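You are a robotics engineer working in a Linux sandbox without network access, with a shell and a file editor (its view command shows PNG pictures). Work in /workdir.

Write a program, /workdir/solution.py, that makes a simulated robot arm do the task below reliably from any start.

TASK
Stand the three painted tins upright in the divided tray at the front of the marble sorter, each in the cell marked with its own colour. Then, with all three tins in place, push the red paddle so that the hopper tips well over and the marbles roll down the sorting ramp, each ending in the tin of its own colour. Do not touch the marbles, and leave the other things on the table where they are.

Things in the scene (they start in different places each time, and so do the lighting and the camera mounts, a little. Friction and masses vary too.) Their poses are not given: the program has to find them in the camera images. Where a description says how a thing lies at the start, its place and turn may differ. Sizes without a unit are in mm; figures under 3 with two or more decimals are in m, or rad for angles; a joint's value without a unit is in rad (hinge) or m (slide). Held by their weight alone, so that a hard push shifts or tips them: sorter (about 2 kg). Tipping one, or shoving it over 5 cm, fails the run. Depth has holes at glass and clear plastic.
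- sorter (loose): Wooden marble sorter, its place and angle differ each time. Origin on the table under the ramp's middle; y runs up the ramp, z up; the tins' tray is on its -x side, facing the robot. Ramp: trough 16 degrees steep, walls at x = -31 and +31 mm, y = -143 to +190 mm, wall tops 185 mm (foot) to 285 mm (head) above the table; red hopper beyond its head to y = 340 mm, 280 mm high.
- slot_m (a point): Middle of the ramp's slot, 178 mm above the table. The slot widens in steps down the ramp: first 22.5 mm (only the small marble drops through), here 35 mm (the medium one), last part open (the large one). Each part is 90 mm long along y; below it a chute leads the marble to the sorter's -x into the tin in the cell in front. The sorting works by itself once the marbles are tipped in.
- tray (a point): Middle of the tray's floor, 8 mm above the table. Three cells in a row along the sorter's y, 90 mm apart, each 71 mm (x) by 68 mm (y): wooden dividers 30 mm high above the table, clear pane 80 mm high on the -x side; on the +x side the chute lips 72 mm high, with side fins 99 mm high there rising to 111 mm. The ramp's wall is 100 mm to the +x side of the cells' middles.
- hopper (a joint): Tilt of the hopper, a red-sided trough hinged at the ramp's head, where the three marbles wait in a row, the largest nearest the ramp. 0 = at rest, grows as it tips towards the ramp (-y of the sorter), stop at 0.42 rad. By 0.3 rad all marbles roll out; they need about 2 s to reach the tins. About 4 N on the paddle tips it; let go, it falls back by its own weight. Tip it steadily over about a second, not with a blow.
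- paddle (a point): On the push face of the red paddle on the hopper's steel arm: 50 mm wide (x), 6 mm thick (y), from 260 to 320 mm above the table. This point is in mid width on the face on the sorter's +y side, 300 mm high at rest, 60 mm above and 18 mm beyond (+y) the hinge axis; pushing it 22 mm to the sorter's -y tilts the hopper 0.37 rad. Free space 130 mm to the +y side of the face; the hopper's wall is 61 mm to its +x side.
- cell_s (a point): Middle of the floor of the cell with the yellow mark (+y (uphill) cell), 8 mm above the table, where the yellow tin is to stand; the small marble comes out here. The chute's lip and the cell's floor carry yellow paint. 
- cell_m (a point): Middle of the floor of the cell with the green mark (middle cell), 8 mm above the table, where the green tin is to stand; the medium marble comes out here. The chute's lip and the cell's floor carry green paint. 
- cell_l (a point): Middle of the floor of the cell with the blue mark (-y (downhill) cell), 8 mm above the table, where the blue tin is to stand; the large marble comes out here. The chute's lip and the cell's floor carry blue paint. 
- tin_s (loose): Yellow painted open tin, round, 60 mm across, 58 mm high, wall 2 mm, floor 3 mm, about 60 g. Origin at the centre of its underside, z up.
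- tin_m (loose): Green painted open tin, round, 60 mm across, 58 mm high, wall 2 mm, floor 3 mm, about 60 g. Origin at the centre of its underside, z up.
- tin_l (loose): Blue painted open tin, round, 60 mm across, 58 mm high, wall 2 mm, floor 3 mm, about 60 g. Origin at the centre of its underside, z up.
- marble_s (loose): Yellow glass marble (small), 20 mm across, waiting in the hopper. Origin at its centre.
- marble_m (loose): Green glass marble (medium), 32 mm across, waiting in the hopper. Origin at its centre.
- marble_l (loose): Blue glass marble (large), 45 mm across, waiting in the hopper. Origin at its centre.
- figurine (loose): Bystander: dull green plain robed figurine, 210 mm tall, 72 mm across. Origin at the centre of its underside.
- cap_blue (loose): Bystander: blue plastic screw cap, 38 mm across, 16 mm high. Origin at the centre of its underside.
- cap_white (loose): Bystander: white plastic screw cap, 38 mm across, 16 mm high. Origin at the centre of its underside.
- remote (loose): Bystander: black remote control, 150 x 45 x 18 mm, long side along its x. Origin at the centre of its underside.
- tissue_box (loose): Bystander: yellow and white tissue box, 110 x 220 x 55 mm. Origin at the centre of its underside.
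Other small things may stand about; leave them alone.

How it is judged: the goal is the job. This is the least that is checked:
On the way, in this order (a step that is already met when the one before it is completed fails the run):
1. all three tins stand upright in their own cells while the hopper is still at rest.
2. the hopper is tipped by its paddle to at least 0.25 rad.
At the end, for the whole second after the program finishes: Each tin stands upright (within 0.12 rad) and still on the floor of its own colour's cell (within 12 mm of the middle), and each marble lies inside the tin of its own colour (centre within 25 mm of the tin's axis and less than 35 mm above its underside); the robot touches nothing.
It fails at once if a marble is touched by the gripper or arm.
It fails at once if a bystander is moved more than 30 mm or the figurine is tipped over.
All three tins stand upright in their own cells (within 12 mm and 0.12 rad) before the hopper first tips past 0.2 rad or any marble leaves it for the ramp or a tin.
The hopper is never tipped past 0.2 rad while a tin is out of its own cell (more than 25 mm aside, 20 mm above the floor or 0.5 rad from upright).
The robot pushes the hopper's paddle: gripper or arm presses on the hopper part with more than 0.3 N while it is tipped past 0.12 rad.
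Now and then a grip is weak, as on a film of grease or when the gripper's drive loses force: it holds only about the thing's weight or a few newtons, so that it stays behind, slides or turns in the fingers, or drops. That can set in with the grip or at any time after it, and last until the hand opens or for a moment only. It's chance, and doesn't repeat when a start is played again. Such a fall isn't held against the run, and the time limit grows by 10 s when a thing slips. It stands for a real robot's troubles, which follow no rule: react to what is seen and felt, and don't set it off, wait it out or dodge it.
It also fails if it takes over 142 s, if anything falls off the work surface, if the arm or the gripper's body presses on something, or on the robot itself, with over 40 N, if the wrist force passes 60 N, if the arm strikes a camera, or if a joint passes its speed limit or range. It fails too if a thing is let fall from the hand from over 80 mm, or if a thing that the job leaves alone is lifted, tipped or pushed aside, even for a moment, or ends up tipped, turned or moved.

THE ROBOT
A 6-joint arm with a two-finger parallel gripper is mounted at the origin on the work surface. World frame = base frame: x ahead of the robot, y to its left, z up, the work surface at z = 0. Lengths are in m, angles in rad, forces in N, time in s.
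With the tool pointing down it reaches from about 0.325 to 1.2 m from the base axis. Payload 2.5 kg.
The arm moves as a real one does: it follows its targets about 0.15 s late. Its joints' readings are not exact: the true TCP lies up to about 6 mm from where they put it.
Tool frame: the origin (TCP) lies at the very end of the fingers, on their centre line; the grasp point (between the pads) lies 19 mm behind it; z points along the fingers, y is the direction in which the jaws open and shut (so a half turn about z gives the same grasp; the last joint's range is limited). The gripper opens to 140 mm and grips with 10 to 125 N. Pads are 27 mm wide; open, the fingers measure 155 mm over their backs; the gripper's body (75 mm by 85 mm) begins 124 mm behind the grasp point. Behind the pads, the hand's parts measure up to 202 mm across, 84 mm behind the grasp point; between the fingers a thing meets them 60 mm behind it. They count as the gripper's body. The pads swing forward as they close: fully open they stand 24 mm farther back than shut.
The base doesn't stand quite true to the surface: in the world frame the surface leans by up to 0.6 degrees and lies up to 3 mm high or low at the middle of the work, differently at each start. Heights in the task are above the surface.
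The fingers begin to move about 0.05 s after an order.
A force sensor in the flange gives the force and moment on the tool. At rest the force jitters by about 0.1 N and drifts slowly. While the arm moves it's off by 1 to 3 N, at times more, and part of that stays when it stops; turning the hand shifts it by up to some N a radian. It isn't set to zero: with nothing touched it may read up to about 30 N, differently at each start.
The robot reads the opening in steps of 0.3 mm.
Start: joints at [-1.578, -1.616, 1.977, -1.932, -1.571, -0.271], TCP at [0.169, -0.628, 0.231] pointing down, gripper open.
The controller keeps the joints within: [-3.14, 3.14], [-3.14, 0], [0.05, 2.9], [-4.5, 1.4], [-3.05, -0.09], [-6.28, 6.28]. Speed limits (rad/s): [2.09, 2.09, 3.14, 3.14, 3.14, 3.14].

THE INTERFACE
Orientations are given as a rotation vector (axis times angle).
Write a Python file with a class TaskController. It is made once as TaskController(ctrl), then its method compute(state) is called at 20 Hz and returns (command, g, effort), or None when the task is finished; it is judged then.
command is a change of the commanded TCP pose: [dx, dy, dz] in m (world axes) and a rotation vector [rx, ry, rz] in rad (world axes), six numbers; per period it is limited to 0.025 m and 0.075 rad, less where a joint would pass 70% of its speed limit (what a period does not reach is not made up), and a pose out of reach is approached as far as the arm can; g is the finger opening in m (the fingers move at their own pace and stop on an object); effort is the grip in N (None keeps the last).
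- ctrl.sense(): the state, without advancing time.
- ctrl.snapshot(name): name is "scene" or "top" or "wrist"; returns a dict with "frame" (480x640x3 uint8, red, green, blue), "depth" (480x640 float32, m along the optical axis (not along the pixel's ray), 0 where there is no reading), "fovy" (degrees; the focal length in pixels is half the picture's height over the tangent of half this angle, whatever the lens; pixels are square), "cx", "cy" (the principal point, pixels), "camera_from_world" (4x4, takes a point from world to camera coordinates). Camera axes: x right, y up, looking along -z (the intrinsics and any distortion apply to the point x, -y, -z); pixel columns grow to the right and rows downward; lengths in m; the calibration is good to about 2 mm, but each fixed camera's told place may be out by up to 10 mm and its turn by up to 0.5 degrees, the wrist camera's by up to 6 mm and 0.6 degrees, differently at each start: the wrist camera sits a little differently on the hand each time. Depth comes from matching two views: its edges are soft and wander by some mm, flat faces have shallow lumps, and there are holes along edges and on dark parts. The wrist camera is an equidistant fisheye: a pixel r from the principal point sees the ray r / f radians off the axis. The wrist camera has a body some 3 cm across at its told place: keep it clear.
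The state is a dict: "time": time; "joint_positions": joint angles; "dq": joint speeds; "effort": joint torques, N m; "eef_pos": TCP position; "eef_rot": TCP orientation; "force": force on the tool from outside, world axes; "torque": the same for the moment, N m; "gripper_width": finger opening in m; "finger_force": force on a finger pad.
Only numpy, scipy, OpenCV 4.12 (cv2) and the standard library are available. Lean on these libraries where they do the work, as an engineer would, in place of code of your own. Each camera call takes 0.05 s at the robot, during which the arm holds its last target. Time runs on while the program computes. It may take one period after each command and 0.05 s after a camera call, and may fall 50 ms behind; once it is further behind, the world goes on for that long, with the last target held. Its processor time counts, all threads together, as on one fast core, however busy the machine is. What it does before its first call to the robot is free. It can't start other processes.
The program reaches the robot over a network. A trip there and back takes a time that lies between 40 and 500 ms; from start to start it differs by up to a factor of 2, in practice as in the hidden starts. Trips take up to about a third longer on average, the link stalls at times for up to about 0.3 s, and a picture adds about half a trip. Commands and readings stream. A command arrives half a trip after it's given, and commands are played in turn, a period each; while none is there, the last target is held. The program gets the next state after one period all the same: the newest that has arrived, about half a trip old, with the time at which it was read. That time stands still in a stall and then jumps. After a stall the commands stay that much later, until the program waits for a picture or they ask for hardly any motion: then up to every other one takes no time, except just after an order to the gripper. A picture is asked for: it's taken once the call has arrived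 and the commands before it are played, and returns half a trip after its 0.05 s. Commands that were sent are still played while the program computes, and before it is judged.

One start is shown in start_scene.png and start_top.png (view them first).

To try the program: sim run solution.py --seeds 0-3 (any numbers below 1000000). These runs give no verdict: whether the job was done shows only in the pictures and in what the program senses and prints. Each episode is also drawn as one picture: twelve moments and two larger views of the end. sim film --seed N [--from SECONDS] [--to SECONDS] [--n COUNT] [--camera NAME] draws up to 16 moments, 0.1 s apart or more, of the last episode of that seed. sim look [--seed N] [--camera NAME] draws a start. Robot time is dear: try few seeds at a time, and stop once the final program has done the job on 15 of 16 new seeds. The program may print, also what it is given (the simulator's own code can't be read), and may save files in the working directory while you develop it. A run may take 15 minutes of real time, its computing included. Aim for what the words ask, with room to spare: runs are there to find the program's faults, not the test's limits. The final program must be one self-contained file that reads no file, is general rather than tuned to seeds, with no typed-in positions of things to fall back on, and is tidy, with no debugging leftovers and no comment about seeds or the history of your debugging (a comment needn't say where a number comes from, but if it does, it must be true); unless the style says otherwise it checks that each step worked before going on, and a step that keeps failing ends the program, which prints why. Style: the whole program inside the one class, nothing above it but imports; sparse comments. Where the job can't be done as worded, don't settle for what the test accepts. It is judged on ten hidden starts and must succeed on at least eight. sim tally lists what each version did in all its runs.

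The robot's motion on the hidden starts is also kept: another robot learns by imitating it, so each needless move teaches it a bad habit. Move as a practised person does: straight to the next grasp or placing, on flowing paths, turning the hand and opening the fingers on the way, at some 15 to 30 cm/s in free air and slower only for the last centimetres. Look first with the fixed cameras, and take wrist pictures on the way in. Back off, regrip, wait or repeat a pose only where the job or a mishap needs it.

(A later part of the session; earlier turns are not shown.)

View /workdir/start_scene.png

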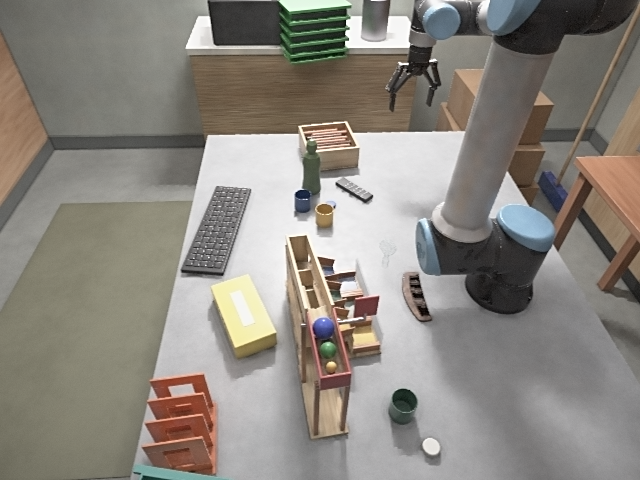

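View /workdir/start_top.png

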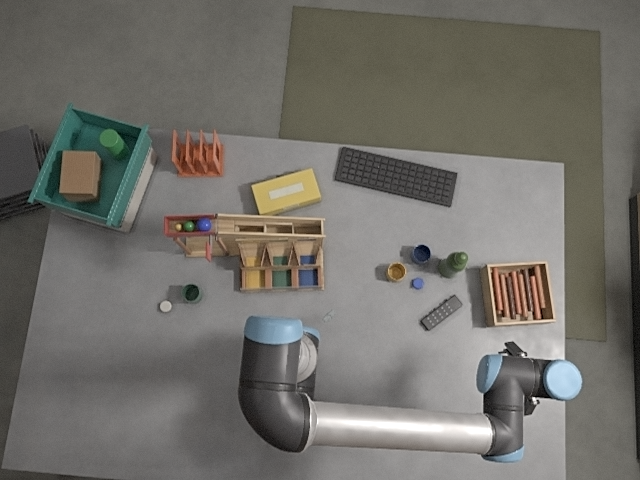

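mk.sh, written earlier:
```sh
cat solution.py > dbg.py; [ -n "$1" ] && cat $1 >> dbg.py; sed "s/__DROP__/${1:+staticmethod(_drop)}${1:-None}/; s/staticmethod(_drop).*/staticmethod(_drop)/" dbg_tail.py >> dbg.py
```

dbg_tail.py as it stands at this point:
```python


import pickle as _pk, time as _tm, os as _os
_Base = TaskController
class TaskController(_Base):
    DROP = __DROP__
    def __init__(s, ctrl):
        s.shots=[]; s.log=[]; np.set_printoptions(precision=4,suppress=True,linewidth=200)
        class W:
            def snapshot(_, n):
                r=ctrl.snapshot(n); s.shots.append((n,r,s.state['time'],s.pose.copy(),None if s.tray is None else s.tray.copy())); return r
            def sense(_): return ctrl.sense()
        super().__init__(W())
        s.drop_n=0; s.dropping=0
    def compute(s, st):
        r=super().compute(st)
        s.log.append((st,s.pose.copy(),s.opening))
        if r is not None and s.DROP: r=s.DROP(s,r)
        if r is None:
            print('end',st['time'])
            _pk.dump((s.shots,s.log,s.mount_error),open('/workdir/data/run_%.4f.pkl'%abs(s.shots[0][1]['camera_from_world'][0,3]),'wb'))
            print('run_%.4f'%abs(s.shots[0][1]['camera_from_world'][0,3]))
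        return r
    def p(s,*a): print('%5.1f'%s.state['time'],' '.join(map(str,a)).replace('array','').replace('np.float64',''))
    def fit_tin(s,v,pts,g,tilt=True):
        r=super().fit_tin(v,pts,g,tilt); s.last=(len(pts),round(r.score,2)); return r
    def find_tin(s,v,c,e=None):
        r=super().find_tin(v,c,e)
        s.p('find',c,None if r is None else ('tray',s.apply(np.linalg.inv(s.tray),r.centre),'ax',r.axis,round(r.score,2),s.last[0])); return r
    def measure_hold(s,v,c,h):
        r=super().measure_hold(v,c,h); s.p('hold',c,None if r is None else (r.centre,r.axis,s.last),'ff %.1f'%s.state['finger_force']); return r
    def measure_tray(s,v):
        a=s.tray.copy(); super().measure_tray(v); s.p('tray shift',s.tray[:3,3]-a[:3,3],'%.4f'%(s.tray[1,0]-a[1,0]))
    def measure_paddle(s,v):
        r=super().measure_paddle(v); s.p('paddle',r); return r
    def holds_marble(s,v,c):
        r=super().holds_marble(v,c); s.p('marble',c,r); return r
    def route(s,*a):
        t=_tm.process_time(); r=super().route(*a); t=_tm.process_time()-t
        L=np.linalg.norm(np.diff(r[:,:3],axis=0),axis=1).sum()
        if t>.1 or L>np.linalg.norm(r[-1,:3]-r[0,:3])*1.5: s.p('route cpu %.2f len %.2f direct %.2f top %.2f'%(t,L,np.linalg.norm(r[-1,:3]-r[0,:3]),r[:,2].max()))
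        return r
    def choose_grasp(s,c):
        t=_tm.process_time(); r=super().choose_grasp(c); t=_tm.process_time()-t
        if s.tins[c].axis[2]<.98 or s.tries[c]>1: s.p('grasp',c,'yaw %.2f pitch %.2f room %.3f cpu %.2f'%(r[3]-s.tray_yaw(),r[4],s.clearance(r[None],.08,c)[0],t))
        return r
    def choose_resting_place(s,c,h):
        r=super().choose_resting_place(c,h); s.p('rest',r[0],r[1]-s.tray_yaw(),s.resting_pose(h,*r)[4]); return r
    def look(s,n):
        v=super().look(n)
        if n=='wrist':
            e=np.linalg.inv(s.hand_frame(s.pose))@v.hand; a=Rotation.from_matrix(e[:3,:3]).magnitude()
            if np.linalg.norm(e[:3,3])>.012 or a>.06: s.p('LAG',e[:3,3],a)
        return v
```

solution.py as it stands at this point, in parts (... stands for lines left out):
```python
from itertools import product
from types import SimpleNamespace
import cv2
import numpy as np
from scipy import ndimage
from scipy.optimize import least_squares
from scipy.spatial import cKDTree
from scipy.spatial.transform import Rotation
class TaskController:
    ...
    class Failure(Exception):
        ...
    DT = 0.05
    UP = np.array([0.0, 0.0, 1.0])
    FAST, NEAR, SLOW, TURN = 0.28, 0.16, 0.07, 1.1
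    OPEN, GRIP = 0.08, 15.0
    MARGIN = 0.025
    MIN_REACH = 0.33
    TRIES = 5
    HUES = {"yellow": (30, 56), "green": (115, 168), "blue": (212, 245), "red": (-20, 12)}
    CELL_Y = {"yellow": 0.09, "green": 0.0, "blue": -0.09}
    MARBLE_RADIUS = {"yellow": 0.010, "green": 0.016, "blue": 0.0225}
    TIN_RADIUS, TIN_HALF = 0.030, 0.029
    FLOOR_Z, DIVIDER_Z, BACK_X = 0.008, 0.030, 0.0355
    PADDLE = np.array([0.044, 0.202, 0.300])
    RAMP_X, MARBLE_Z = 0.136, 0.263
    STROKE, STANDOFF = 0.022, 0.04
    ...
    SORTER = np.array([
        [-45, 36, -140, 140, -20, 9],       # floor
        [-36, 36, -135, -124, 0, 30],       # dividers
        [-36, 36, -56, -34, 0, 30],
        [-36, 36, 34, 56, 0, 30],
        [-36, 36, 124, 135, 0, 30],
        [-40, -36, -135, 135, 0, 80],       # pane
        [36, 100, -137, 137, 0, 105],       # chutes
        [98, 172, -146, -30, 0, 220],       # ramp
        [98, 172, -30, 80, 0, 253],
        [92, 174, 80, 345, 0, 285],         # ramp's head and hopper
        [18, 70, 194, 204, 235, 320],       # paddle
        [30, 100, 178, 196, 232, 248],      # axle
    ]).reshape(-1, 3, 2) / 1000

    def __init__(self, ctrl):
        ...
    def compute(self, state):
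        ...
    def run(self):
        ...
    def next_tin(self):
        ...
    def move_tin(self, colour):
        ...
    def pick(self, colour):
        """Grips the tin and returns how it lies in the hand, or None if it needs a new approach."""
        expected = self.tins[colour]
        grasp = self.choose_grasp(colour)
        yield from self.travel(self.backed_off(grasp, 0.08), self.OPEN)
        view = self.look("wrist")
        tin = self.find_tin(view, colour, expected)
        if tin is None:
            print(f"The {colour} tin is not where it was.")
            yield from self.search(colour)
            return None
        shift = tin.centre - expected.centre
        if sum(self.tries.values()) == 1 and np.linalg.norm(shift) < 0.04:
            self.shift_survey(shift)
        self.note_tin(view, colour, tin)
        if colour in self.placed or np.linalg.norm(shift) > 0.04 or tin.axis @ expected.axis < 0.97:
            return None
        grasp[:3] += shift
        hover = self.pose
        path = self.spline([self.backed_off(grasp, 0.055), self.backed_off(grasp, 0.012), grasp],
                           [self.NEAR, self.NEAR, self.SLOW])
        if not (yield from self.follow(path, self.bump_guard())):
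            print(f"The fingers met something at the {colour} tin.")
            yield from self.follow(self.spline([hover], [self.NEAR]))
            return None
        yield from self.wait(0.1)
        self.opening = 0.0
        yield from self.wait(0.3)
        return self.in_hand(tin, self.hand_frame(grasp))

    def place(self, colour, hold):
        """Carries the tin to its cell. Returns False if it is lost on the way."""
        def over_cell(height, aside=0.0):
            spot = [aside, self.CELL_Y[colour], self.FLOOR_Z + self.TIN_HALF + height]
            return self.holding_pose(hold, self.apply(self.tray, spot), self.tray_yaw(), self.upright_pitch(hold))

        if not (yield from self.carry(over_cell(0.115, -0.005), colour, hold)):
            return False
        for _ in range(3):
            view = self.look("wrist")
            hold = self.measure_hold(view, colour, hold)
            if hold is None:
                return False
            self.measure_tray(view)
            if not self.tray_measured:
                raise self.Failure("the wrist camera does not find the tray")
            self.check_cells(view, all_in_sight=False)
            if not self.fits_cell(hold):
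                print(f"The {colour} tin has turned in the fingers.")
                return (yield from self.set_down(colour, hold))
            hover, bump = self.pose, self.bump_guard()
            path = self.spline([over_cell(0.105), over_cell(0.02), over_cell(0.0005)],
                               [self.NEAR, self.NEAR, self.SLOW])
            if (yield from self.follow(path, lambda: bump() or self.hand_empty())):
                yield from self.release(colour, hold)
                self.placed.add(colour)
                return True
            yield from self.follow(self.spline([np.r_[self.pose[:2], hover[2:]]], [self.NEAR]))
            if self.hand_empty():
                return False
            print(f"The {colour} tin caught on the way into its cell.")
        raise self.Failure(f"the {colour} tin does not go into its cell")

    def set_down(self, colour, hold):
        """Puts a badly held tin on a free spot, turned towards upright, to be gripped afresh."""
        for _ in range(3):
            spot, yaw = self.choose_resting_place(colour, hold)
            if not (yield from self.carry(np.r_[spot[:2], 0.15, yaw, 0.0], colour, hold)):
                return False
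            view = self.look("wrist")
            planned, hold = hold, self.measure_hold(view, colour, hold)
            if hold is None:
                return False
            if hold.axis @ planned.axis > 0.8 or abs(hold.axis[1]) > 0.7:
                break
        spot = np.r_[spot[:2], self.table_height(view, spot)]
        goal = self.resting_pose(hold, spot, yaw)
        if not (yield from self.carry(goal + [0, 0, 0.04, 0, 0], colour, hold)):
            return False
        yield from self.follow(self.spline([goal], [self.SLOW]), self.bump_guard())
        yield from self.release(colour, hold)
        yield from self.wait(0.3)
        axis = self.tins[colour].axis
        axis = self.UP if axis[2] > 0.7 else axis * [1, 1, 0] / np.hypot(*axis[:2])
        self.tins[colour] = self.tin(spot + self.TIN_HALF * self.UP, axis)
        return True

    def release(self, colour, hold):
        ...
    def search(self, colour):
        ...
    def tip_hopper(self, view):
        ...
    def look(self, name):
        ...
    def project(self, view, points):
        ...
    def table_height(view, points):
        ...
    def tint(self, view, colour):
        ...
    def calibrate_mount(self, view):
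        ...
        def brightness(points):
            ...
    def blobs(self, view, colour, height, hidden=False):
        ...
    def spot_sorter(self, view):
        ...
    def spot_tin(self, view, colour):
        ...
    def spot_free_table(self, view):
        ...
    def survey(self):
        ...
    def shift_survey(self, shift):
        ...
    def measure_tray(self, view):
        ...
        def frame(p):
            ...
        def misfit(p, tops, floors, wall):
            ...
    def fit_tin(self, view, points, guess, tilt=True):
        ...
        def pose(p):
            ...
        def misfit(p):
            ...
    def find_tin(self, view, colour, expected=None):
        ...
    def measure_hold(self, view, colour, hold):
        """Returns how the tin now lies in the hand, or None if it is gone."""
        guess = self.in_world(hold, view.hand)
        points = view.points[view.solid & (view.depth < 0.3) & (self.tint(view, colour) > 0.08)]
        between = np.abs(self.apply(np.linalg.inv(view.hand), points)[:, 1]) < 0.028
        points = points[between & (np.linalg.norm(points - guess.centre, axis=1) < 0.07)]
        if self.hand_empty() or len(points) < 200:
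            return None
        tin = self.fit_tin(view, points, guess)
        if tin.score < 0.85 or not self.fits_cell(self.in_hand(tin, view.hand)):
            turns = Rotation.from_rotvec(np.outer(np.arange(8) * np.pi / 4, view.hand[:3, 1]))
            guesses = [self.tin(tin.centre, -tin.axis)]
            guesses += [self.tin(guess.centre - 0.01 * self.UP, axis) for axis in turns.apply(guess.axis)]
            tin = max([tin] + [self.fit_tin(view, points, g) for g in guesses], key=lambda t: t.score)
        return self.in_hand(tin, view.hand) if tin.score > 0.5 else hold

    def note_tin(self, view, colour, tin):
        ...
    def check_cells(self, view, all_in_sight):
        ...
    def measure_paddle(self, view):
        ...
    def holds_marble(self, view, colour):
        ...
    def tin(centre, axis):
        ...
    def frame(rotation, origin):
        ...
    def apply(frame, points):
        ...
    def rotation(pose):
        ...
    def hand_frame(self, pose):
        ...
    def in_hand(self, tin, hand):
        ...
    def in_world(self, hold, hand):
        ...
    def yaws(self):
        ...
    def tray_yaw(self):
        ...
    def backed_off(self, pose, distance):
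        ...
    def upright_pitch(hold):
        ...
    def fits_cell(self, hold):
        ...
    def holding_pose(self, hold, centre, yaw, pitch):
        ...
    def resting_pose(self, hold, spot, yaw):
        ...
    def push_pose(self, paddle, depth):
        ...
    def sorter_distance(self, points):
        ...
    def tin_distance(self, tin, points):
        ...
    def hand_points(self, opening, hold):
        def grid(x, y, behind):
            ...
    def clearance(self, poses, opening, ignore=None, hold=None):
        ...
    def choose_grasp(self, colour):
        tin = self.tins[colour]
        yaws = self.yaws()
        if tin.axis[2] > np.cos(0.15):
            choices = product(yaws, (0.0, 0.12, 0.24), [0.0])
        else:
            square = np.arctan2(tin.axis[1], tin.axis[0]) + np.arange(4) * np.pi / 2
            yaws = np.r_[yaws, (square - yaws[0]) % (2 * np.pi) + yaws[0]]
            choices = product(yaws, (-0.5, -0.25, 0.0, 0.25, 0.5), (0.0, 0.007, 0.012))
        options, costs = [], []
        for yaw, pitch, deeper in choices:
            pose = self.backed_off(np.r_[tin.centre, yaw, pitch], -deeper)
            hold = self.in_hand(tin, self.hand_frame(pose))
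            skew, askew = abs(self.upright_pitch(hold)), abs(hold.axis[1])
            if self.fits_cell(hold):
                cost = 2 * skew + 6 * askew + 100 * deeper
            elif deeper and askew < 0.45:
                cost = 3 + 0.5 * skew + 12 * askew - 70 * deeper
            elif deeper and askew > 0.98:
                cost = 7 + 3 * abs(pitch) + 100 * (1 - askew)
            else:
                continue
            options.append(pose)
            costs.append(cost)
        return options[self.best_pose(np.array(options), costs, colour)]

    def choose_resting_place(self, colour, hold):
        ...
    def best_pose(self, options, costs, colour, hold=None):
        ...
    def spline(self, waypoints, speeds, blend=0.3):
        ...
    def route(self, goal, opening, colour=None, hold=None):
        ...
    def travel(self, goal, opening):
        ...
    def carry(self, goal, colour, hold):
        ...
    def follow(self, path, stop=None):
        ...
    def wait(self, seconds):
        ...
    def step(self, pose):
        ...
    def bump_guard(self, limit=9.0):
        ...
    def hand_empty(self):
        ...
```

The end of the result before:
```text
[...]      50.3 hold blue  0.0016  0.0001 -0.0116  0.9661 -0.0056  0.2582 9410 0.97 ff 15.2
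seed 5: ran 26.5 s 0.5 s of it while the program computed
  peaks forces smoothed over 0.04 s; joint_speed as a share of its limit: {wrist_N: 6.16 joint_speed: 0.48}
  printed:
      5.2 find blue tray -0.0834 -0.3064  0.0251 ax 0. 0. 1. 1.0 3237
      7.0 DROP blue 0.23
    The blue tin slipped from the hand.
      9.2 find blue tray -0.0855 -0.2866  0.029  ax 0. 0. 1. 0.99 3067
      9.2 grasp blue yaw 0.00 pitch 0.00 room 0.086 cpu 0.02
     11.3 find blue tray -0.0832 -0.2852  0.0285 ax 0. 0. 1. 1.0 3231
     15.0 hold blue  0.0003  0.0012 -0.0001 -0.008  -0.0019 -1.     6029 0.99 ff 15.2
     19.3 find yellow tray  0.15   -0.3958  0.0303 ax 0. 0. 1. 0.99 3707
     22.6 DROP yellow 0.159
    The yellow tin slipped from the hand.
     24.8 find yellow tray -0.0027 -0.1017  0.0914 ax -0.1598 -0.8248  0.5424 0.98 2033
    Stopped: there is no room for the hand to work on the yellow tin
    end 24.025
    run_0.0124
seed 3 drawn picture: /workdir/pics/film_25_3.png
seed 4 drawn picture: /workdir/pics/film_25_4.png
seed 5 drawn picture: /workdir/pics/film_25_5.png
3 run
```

```bash
cd /workdir; python3 - <<'E'
s=open('solution.py').read()
def rep(a,b):
    global s
    assert s.count(a)==1,a
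    s=s.replace(a,b)
def sub(a,b,new):
    global s
    i=s.index(a);j=s.index(b,i);s=s[:i]+new+s[j:]
rep("        [36, 100, -137, 137, 0, 105],       # chutes\n","""        [36, 100, -137, 137, 0, 76],        # chutes
        [60, 100, -137, 137, 0, 86],
        [36, 100, -137, -117, 0, 105],      # fins
        [36, 100, -63, -27, 0, 105],
        [36, 100, 27, 63, 0, 105],
        [36, 100, 117, 137, 0, 105],
""")
sub("        for _ in range(3):\n            spot, yaw","        spot = np.r_[spot[:2], self.table_height",'''        spot, yaw = self.choose_resting_place(colour, hold)
        if not (yield from self.carry(np.r_[spot[:2], 0.15, yaw, 0.0], colour, hold)):
            return False
        view = self.look("wrist")
        seen = self.measure_hold(view, colour, hold)
        if seen is None:
            return False
        if seen.axis @ hold.axis > 0.8:
            hold = seen
''')
rep('''            tin = max([tin] + [self.fit_tin(view, points, g) for g in guesses], key=lambda t: t.score)
''','''            rival = max((self.fit_tin(view, points, g) for g in guesses), key=lambda t: t.score)
            if rival.score > tin.score + 0.015:
                tin = rival
''')
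sub("            choices = product(yaws, (0.0, 0.12","            hold = self.in_hand(tin, self.hand_frame(pose))",'''            choices = product(yaws, (0.0, 0.12, 0.24), [0.0], [0.0])
        else:
            square = np.arctan2(tin.axis[1], tin.axis[0]) + np.arange(4) * np.pi / 2
            yaws = np.r_[yaws, (square - yaws[0]) % (2 * np.pi) + yaws[0]]
            choices = product(yaws, (-0.25, 0.0, 0.25, 0.5), (0.0, 0.007, 0.012), (-0.012, 0.0, 0.012))
        options, costs = [], []
        for yaw, pitch, deeper, along in choices:
            pose = self.backed_off(np.r_[tin.centre + along * tin.axis, yaw, pitch], -deeper)
''')
sub("            if self.fits_cell(hold):\n                cost","            else:\n                continue",'''            if self.fits_cell(hold) and not along:
                cost = 2 * skew + 6 * askew + 100 * deeper
            elif deeper and askew < 0.45:
                # Across the diameter; leaning away from the camera would hide the tin's end from it.
                cost = 3 + 2 * abs(pitch) + 3 * (pitch < 0) + 12 * askew - 70 * deeper + 60 * abs(along)
            elif deeper and askew > 0.98 and not along:
                # End to end: this only serves to get the tin out into the open.
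                cost = 7 + 3 * abs(pitch) + 100 * (1 - askew)
''')
rep("tin.axis @ expected.axis < 0.97:","abs(tin.axis @ expected.axis) < 0.97:")
rep("        grasp[:3] += shift\n","        grasp[:3] += shift\n")
open('solution.py','w').write(s)
s=open('dbg_tail.py').read()
rep("s.last=(len(pts),round(r.score,2)); return r","s.last=(len(pts),round(r.score,2)); s.sc.append(round(r.score,3)); return r")
rep("r=super().measure_hold(v,c,h); s.p('hold',c,None if r is None else (r.centre,r.axis,s.last)","s.sc=[]; r=super().measure_hold(v,c,h); s.p('hold',c,None if r is None else (r.centre,r.axis,s.sc[:2],max(s.sc))")
rep("s.drop_n=0;","s.sc=[]; s.drop_n=0;")
open('dbg_tail.py','w').write(s)
E
sed -i 's/^_D = .*/_D = [0.24, 0.12, 0.06]/' drop1.py
sh mk.sh drop1.py; sim run dbg.py --seeds 4-7 | grep -v -e 'tray shift' -e marble\ [ygb] | sed "s/[]()',[]//g"
```

```text
seed 4: stopped at 104.23 s: the program stopped with an error or used up its computing time 104.23 s 3.27 s of it while the program computed
  peaks forces smoothed over 0.04 s; joint_speed as a share of its limit: {wrist_N: 28.12 joint_speed: 0.48}
  printed:
    Traceback most recent call last:
      File "/workdir/dbg.py" line 881 in compute
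        _pk.dumps.shotss.logs.mount_erroropen/workdir/data/run_%.4f.pkl%abss.shots01camera_from_world03wb
        ~~~~~~~~^^^^^^^^^^^^^^^^^^^^^^^^^^^^^^^^^^^^^^^^^^^^^^^^^^^^^^^^^^^^^^^^^^^^^^^^^^^^^^^^^^^^^^^^^^^^^^^^^^^^^^^^^^^^^^^^^^^^
    OSError: Errno 27 File too large
      4.3 find green tray -0.0895 -0.4056  0.0308 ax 0. 0. 1. 1.0 3106
      6.8 DROP green 0.232
    The green tin slipped from the hand.
      8.5 find green tray -0.0197 -0.2336  0.0292 ax 0. 0. 1. 0.99 2717
      8.5 grasp green yaw -0.25 pitch 0.00 room 0.037 cpu 0.03
     10.3 find green tray -0.0198 -0.2306  0.0281 ax 0. 0. 1. 1.0 3191
     13.9 hold green  0.0003 -0.0002 -0.0003 -0.0095  0.007  -0.9999 0.996 0.996 ff 15.5
     17.7 find blue tray -0.0842  0.2488  0.0305 ax 0. 0. 1. 1.0 3519
     20.4 DROP blue 0.109
    The blue tin slipped from the hand.
     22.1 find blue tray  0.0063 -0.0028  0.092  ax  0.8906 -0.3148  0.3281 0.99 1741
     22.1 grasp blue yaw -0.37 pitch 0.00 room 0.004 cpu 0.12
     23.7 find blue tray  0.0041 -0.0032  0.091  ax -0.8908  0.3185 -0.3239 0.99 2380
     26.6 hold blue -0.0113  0.     -0.0111  0.9453 -0.0081  0.3261 0.989 0.992 0.992 ff 17.1
     26.6 rest  0.646  -0.1127 -0.     0.0 -1.0
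     26.6 route cpu 0.12 len 0.43 direct 0.32 top 0.23
     29.5 hold blue -0.0111  0.     -0.0111  0.9446 -0.0025  0.3282 0.984 0.984 0.984 ff 17.1
     32.5 grasp blue yaw 0.00 pitch 0.00 room 0.035 cpu 0.15
     32.5 route cpu 0.01 len 0.11 direct 0.06 top 0.10
     34.7 find blue tray  0.209  -0.227   0.0293 ax  0.9998 -0.0117 -0.0171 1.0 2672
     37.6 hold blue  0.0128  0.0004 -0.0121 -0.9995 -0.0312  0.0098 0.986 0.941 0.986 ff 15.0
     37.6 rest  0.646  -0.1127 -0.     3.0 1.0
     41.7 hold blue  0.0127  0.0007 -0.012  -0.9992 -0.0369  0.0134 0.984 0.949 0.984 ff 15.0
     44.7 grasp blue yaw 1.25 pitch 0.00 room 0.037 cpu 0.03
     44.7 route cpu 0.28 len 0.13 direct 0.07 top 0.11
     48.0 find blue tray  0.2383 -0.2347  0.029  ax 0. 0. 1. 0.99 3464
     49.4 route cpu 0.14 len 0.47 direct 0.31 top 0.18
     52.2 hold blue  0.0003  0.0001 -0.0004 -0.008  -0.0039 -1.     0.996 0.996 ff 15.2
     52.2 find green tray -0.0022 -0.0004  0.037  ax 0. 0. 1. 1.0 2048
     55.9 find yellow tray  0.0448 -0.299   0.0286 ax 0. 0. 1. 1.0 3606
     59.0 DROP yellow 0.054
     60.0 hold yellow None ff 0.0
    The yellow tin slipped from the hand.
     60.9 find yellow tray -0.0033  0.0848  0.0381 ax -0.007   0.9996 -0.0267 0.96 1871
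     60.9 grasp yellow yaw -0.02 pitch 0.00 room 0.004 cpu 0.14
     62.3 find yellow tray -0.003   0.0883  0.0383 ax  0.0099  0.9997 -0.0211 0.93 2363
     65.1 hold yellow  0.0006  0.0001 -0.0074 0.005  0.9998 0.0189 0.977 0.977 0.977 ff 15.1
     65.1 rest  0.1758  0.3873 -0.     0.0 0.0
     67.5 hold yellow  0.0005 -0.0001 -0.0073 0.004  0.9997 0.0251 0.962 0.96 0.962 ff 15.1
     69.9 grasp yellow yaw 1.57 pitch 0.00 room 0.120 cpu 0.14
     69.9 route cpu 0.01 len 0.12 direct 0.07 top 0.12
     72.8 find yellow tray -0.2422  0.285   0.0304 ax -0.0443  0.9989 -0.0156 0.99 2709
     75.9 hold yellow -0.0001 -0.0001 -0.0122 -0.9999 -0.0016  0.0142 0.996 0.878 0.996 ff 15.2
     75.9 rest 0.127  0.4278 0.     -1.5 1.0
     79.8 hold yellow -0.0002  0.0001 -0.0122 -0.9999 -0.0093  0.0121 0.992 0.875 0.992 ff 15.2
     82.8 grasp yellow yaw 0.00 pitch 0.00 room 0.141 cpu 0.03
     82.8 route cpu 0.23 len 0.21 direct 0.07 top 0.11
     85.9 find yellow tray -0.2924  0.3483  0.0299 ax 0. 0. 1. 0.99 3756
    The yellow tin slipped from the hand.
     89.2 find yellow tray -0.2926  0.3478  0.0294 ax 0. 0. 1. 0.99 3227
     89.2 grasp yellow yaw 0.00 pitch 0.00 room 0.160 cpu 0.03
     90.6 find yellow tray -0.2917  0.3478  0.0301 ax 0. 0. 1. 0.99 3616
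     94.6 hold yellow  0.0007 -0.0001 -0.0004 -0.0081  0.0125 -0.9999 0.987 0.987 ff 15.6
     94.6 find blue tray  0.0009 -0.091   0.0375 ax 0. 0. 1. 0.95 2711
     94.6 find green tray -0.0023 -0.0009  0.0371 ax 0. 0. 1. 0.99 2324
     98.8 find blue tray  0.003  -0.0943  0.0394 ax 0. 0. 1. 0.95 1205
     98.8 find green tray -0.0015 -0.0042  0.0385 ax 0. 0. 1. 0.97 1037
     98.8 find yellow tray 0.0039 0.0864 0.0382 ax 0. 0. 1. 0.87 1798
     98.8 paddle 0.0433 0.1994 0.3   
    Done: each marble lies in the tin of its colour.
    end 103.5583
seed 5: ran 64.76 s 1.09 s of it while the program computed
  peaks forces smoothed over 0.04 s; joint_speed as a share of its limit: {wrist_N: 6.92 joint_speed: 0.48}
  printed:
      5.2 find blue tray -0.0833 -0.307   0.0248 ax 0. 0. 1. 0.99 3285
      7.0 DROP blue 0.23
    The blue tin slipped from the hand.
      9.2 find blue tray -0.0941 -0.2877  0.0291 ax 0. 0. 1. 0.99 3063
      9.2 grasp blue yaw 0.00 pitch 0.00 room 0.090 cpu 0.03
     11.3 find blue tray -0.092  -0.286   0.0284 ax 0. 0. 1. 0.99 3232
     15.0 hold blue  0.0001  0.0011 -0.0002 -0.0109 -0.0058 -0.9999 0.992 0.992 ff 15.2
     19.4 find yellow tray  0.1496 -0.3965  0.0302 ax 0. 0. 1. 0.98 3679
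     22.8 DROP yellow 0.119
     24.3 hold yellow None ff 0.0
    The yellow tin slipped from the hand.
     25.5 find yellow None
     28.8 find yellow None
     33.2 find yellow tray -0.0003 -0.007   0.0394 ax  0.0105 -0.0905  0.9958 0.7 908
     33.2 grasp yellow yaw 0.00 pitch 0.00 room 0.005 cpu 0.03
     36.0 find yellow tray  0.0001 -0.0043  0.0374 ax 0.0116 0.0119 0.9999 0.74 2390
     39.4 hold yellow 0.0008 0.001  0.0001 -0.0131  0.0007 -0.9999 0.988 0.988 ff 15.2
     39.4 find blue tray  0.0018 -0.0894  0.037  ax 0. 0. 1. 0.95 2858
     43.3 find green tray -0.0643  0.2858  0.0296 ax 0. 0. 1. 1.0 3527
    The green tin slipped from the hand.
     47.0 find green tray -0.0677  0.2856  0.0287 ax 0. 0. 1. 0.99 3228
     47.0 grasp green yaw 0.00 pitch 0.00 room 0.064 cpu 0.03
     48.9 find green tray -0.0679  0.284   0.0297 ax 0. 0. 1. 1.0 3130
     52.9 hold green 0.0006 0.001  0.     -0.0103 -0.0021 -0.9999 0.994 0.994 ff 15.7
     52.9 find blue tray  0.002  -0.0903  0.0372 ax 0. 0. 1. 0.95 2980
     52.9 find yellow tray 0.001  0.0889 0.0373 ax 0. 0. 1. 0.95 3345
     57.5 find blue tray  0.0011 -0.093   0.0385 ax 0. 0. 1. 0.87 1511
     57.5 find green tray -0.0004 -0.0023  0.0388 ax 0. 0. 1. 0.81 1157
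     57.5 find yellow tray -0.0009  0.0873  0.0388 ax  0.0088 -0.0568  0.9983 0.71 1169
     57.5 paddle 0.0409 0.2011 0.3   
    Done: each marble lies in the tin of its colour.
    end 62.425
    run_0.0124
seed 6: stopped at 114.54 s: the program stopped with an error or used up its computing time 114.54 s 5.02 s of it while the program computed
  peaks forces smoothed over 0.04 s; joint_speed as a share of its limit: {wrist_N: 30.34 joint_speed: 0.55}
  printed:
    Traceback most recent call last:
      File "/workdir/dbg.py" line 881 in compute
        _pk.dumps.shotss.logs.mount_erroropen/workdir/data/run_%.4f.pkl%abss.shots01camera_from_world03wb
        ~~~~~~~~^^^^^^^^^^^^^^^^^^^^^^^^^^^^^^^^^^^^^^^^^^^^^^^^^^^^^^^^^^^^^^^^^^^^^^^^^^^^^^^^^^^^^^^^^^^^^^^^^^^^^^^^^^^^^^^^^^^^
    OSError: Errno 27 File too large
      4.6 find green tray  0.0338 -0.3178  0.0304 ax 0. 0. 1. 0.99 3284
      6.8 DROP green 0.231
    The green tin slipped from the hand.
      8.8 find green tray -0.0416 -0.3138  0.0294 ax -0.4836 -0.8752 -0.0103 1.0 1519
     11.2 find yellow tray  0.0242 -0.2052  0.0282 ax 0. 0. 1. 0.98 3784
     15.1 hold yellow -0.0001 -0.0002 -0.0001 -0.0005 -0.0101 -0.9999 0.989 0.989 ff 15.2
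     19.2 find blue tray -0.1872  0.2942  0.0303 ax 0. 0. 1. 0.99 3565
     21.8 DROP green 0.111
    The blue tin slipped from the hand.
     23.8 find blue tray -0.079   0.0348  0.0282 ax 0. 0. 1. 1.0 2997
     23.8 grasp blue yaw 0.00 pitch 0.00 room 0.026 cpu 0.03
     25.5 find blue tray -0.079   0.0343  0.0288 ax 0. 0. 1. 1.0 3680
     28.7 hold blue  0.0006 -0.0004  0.0001 -0.0128  0.0039 -0.9999 0.983 0.983 ff 15.2
     28.7 find yellow tray 0.0019 0.0905 0.0374 ax 0. 0. 1. 0.93 3281
     30.2 grasp green yaw 1.10 pitch 0.00 room 0.142 cpu 0.12
     32.7 find green tray -0.0426 -0.3093  0.0285 ax 0.5023 0.8646 0.0095 1.0 2723
     35.7 hold green -0.0006 -0.0002 -0.012  -0.9998 -0.0161 -0.0067 0.984 0.978 0.984 ff 15.2
     35.7 rest  0.2607 -0.2879  0.     2.0 1.0
     37.8 hold green -0.0005 -0.0002 -0.012  -0.9999 -0.0127 -0.0093 0.988 0.986 0.988 ff 15.2
     40.7 grasp green yaw 0.00 pitch 0.00 room 0.083 cpu 0.03
     40.7 route cpu 0.25 len 0.15 direct 0.07 top 0.11
     44.5 find green tray -0.189  -0.3433  0.0275 ax -0.0104  0.0056 -0.9999 1.0 2208
     47.5 hold green -0.0002  0.0006 -0.0002 0.0078 0.0012 1.     0.994 0.092 0.994 ff 15.2
     47.5 rest  0.2611 -0.3332  0.     -1.0 -1.0
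     49.7 hold green -0.0003 -0.0007 -0.     0.0103 0.0021 0.9999 0.988 0.267 0.988 ff 15.2
     52.8 grasp green yaw -1.00 pitch 0.00 room 0.118 cpu 0.13
     52.8 route cpu 0.01 len 0.13 direct 0.05 top 0.10
     55.1 find green tray -0.193  -0.3694  0.0277 ax  0.5415 -0.8407  0.0034 0.99 2749
     58.0 hold green -0.0006 -0.0005 -0.012  -0.9995  0.0313  0.0023 0.978 0.974 0.978 ff 15.1
     58.0 rest  0.1246 -0.3811  0.     2.0 1.0
     62.1 hold green -0.0003 -0.0003 -0.0121 -0.9999  0.0158  0.0026 0.99 0.983 0.99 ff 15.1
     65.1 grasp green yaw 0.00 pitch 0.00 room 0.096 cpu 0.03
     65.1 route cpu 0.25 len 0.15 direct 0.07 top 0.11
     68.9 find green tray -0.3183 -0.4401  0.0267 ax -0.0069  0.0069 -1.     0.99 2147
     71.9 hold green None ff 0.0
    The green tin slipped from the hand.
     72.9 find green tray -0.317  -0.4387  0.0267 ax -0.0079  0.0037 -1.     1.0 1721
     72.9 grasp green yaw 0.00 pitch 0.00 room 0.123 cpu 0.23
     74.5 find green tray -0.3176 -0.4411  0.0267 ax -0.0045  0.0016 -1.     1.0 2421
     77.5 hold green  0.      0.0002 -0.0121 0.0097 0.0003 1.     0.974 0.081 0.974 ff 15.2
     77.5 rest  0.1713 -0.4275  0.     -1.0 -1.0
     79.7 hold green  0.0001  0.0007 -0.0122 0.0073 0.0039 1.     0.985 0.316 0.985 ff 15.2
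     82.7 grasp green yaw -1.00 pitch 0.00 room 0.155 cpu 0.10
     82.7 route cpu 0.16 len 0.21 direct 0.06 top 0.12
     85.3 find green tray -0.2847 -0.4716  0.0273 ax  0.5201 -0.8541 -0.0018 0.99 2719
     88.2 hold green  0.     -0.0002 -0.0119 -0.9999 -0.0139  0.0012 0.986 0.985 0.986 ff 15.2
     88.2 rest  0.1255 -0.4286  0.     2.0 1.0
     92.3 hold green  0.0001 -0.0001 -0.0119 -1.     -0.0063 -0.0012 0.982 0.98 0.982 ff 15.2
     95.2 grasp green yaw 0.00 pitch 0.00 room 0.142 cpu 0.02
     95.2 route cpu 0.20 len 0.15 direct 0.07 top 0.11
     99.0 find green tray -0.3186 -0.4882  0.0266 ax -0.009   0.0116 -0.9999 1.0 2155
    102.2 hold green None ff 0.0
    The green tin slipped from the hand.
    103.2 find green tray -0.3177 -0.4945  0.0816 ax 0. 0. 1. 0.99 3460
    103.2 grasp green yaw 0.00 pitch 0.00 room 0.176 cpu 0.02
    104.4 find green tray -0.3169 -0.4909  0.0265 ax -0.0053 -0.0036 -1.     1.0 1581
    104.4 grasp green yaw 0.00 pitch 0.00 room 0.172 cpu 0.25
    106.2 find green tray -0.3175 -0.4931  0.0266 ax -0.0051  0.0036 -1.     1.0 2434
    109.1 hold green  0.0002  0.0007 -0.0122  0.0077 -0.0004  1.     0.982 0.433 0.982 ff 15.2
    109.1 rest  0.1723 -0.4758  0.     -1.0 -1.0
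    111.3 hold green -0.0001  0.0003 -0.0121  0.0051 -0.0004  1.     0.972 0.108 0.974 ff 15.2
    Stopped: the green tin could not be brought to its cell
    end 114.3417
seed 7: ran 78.92 s 2.27 s of it while the program computed
  peaks forces smoothed over 0.04 s; joint_speed as a share of its limit: {wrist_N: 54.57 joint_speed: 0.49}
  printed:
      4.1 find green tray  0.0109 -0.3705  0.0274 ax 0. 0. 1. 0.99 2929
      6.4 DROP green 0.239
    The green tin slipped from the hand.
      8.2 find green tray  0.0271 -0.1732  0.0329 ax -0.1609 -0.9716 -0.1737 1.0 1486
      8.2 grasp green yaw 1.49 pitch 0.25 room 0.031 cpu 0.13
     10.8 find green tray  0.0226 -0.1681  0.0334 ax 0.1938 0.9681 0.1588 1.0 2881
     13.7 hold green -0.0116 -0.     -0.0105 -0.9957 -0.0116  0.0921 0.992 0.75 0.992 ff 21.2
     13.7 rest  0.1473 -0.4183 -0.     2.0 1.0
     16.6 hold green -0.0116  0.0001 -0.0081 -0.9955  0.0038  0.0947 0.992 0.758 0.992 ff 21.2
     19.6 grasp green yaw 0.00 pitch 0.00 room 0.138 cpu 0.03
     19.6 route cpu 0.01 len 0.18 direct 0.08 top 0.10
     22.9 find green tray -0.2895 -0.5171  0.0287 ax 0. 0. 1. 1.0 2196
     27.7 hold green  0.0011 -0.     -0.     -0.0052 -0.0156 -0.9999 0.991 0.991 ff 15.2
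     31.3 find yellow tray -0.0833  0.196   0.0294 ax 0. 0. 1. 1.0 3881
     33.2 DROP yellow 0.113
    The yellow tin slipped from the hand.
     34.9 find yellow tray -0.0856  0.1994  0.0292 ax 0. 0. 1. 0.96 3113
     34.9 grasp yellow yaw 0.00 pitch 0.00 room 0.035 cpu 0.03
     36.4 find yellow tray -0.0863  0.1996  0.0293 ax 0. 0. 1. 0.98 3453
     39.6 hold yellow  0.0001 -0.0001  0.0003  0.0006 -0.0121 -0.9999 0.994 0.994 ff 4.9
     39.6 find green tray 0.0008 0.     0.037  ax 0. 0. 1. 0.98 2476
     44.2 find blue tray  0.1278 -0.3056  0.0282 ax 0. 0. 1. 0.99 3404
     46.8 DROP blue 0.059
     47.8 hold blue None ff 0.0
    The blue tin slipped from the hand.
     48.7 find blue tray -0.2323 -0.3429  0.0286 ax  0.0562 -0.9982 -0.0202 0.98 1358
     48.7 grasp blue yaw -1.43 pitch 0.00 room 0.067 cpu 0.12
     51.2 find blue tray -0.3125 -0.3503  0.0286 ax  0.0668 -0.9977 -0.0054 0.99 2374
     51.2 grasp blue yaw -1.42 pitch 0.00 room 0.032 cpu 0.11
     52.8 find blue tray -0.3103 -0.3454  0.0282 ax -0.0635  0.998   0.0019 0.98 2740
     55.6 hold blue  0.0132 -0.0002 -0.0116  1.     -0.0047  0.0056 0.963 0.963 0.963 ff 15.3
     55.6 rest  0.1897 -0.3725 -0.     -0.9999999999999996 -1.0
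     57.1 hold blue  0.0119 -0.0001 -0.0116  1.     -0.0002 -0.0001 0.967 0.972 0.972 ff 15.3
     60.1 grasp blue yaw 0.00 pitch 0.00 room 0.113 cpu 0.02
     60.1 route cpu 0.23 len 0.17 direct 0.08 top 0.11
     62.9 find blue tray -0.2597 -0.4576  0.028  ax 0. 0. 1. 0.99 3079
     67.2 hold blue 0.0008 0.     0.0002 -0.0027 -0.0187 -0.9998 0.99 0.99 ff 15.2
     67.2 find green tray  0.0004 -0.0003  0.0371 ax 0. 0. 1. 1.0 2376
     67.2 find yellow tray 0.0033 0.0895 0.0376 ax 0. 0. 1. 0.88 3460
     68.7 route cpu 0.18 len 0.64 direct 0.43 top 0.39
     72.2 find blue tray  0.0031 -0.0917  0.0393 ax 0. 0. 1. 0.95 1453
     72.2 find green tray  0.004  -0.0014  0.0386 ax 0. 0. 1. 0.96 943
     72.2 find yellow tray 0.0061 0.0885 0.038  ax 0. 0. 1. 0.83 1827
     72.2 paddle 0.0456 0.2019 0.3   
    Done: each marble lies in the tin of its colour.
    end 76.95
    run_0.0736
seed 4 drawn picture: /workdir/pics/film_29_4.png
seed 5 drawn picture: /workdir/pics/film_29_5.png
seed 6 drawn picture: /workdir/pics/film_29_6.png
seed 7 drawn picture: /workdir/pics/film_29_7.png
4 run
```

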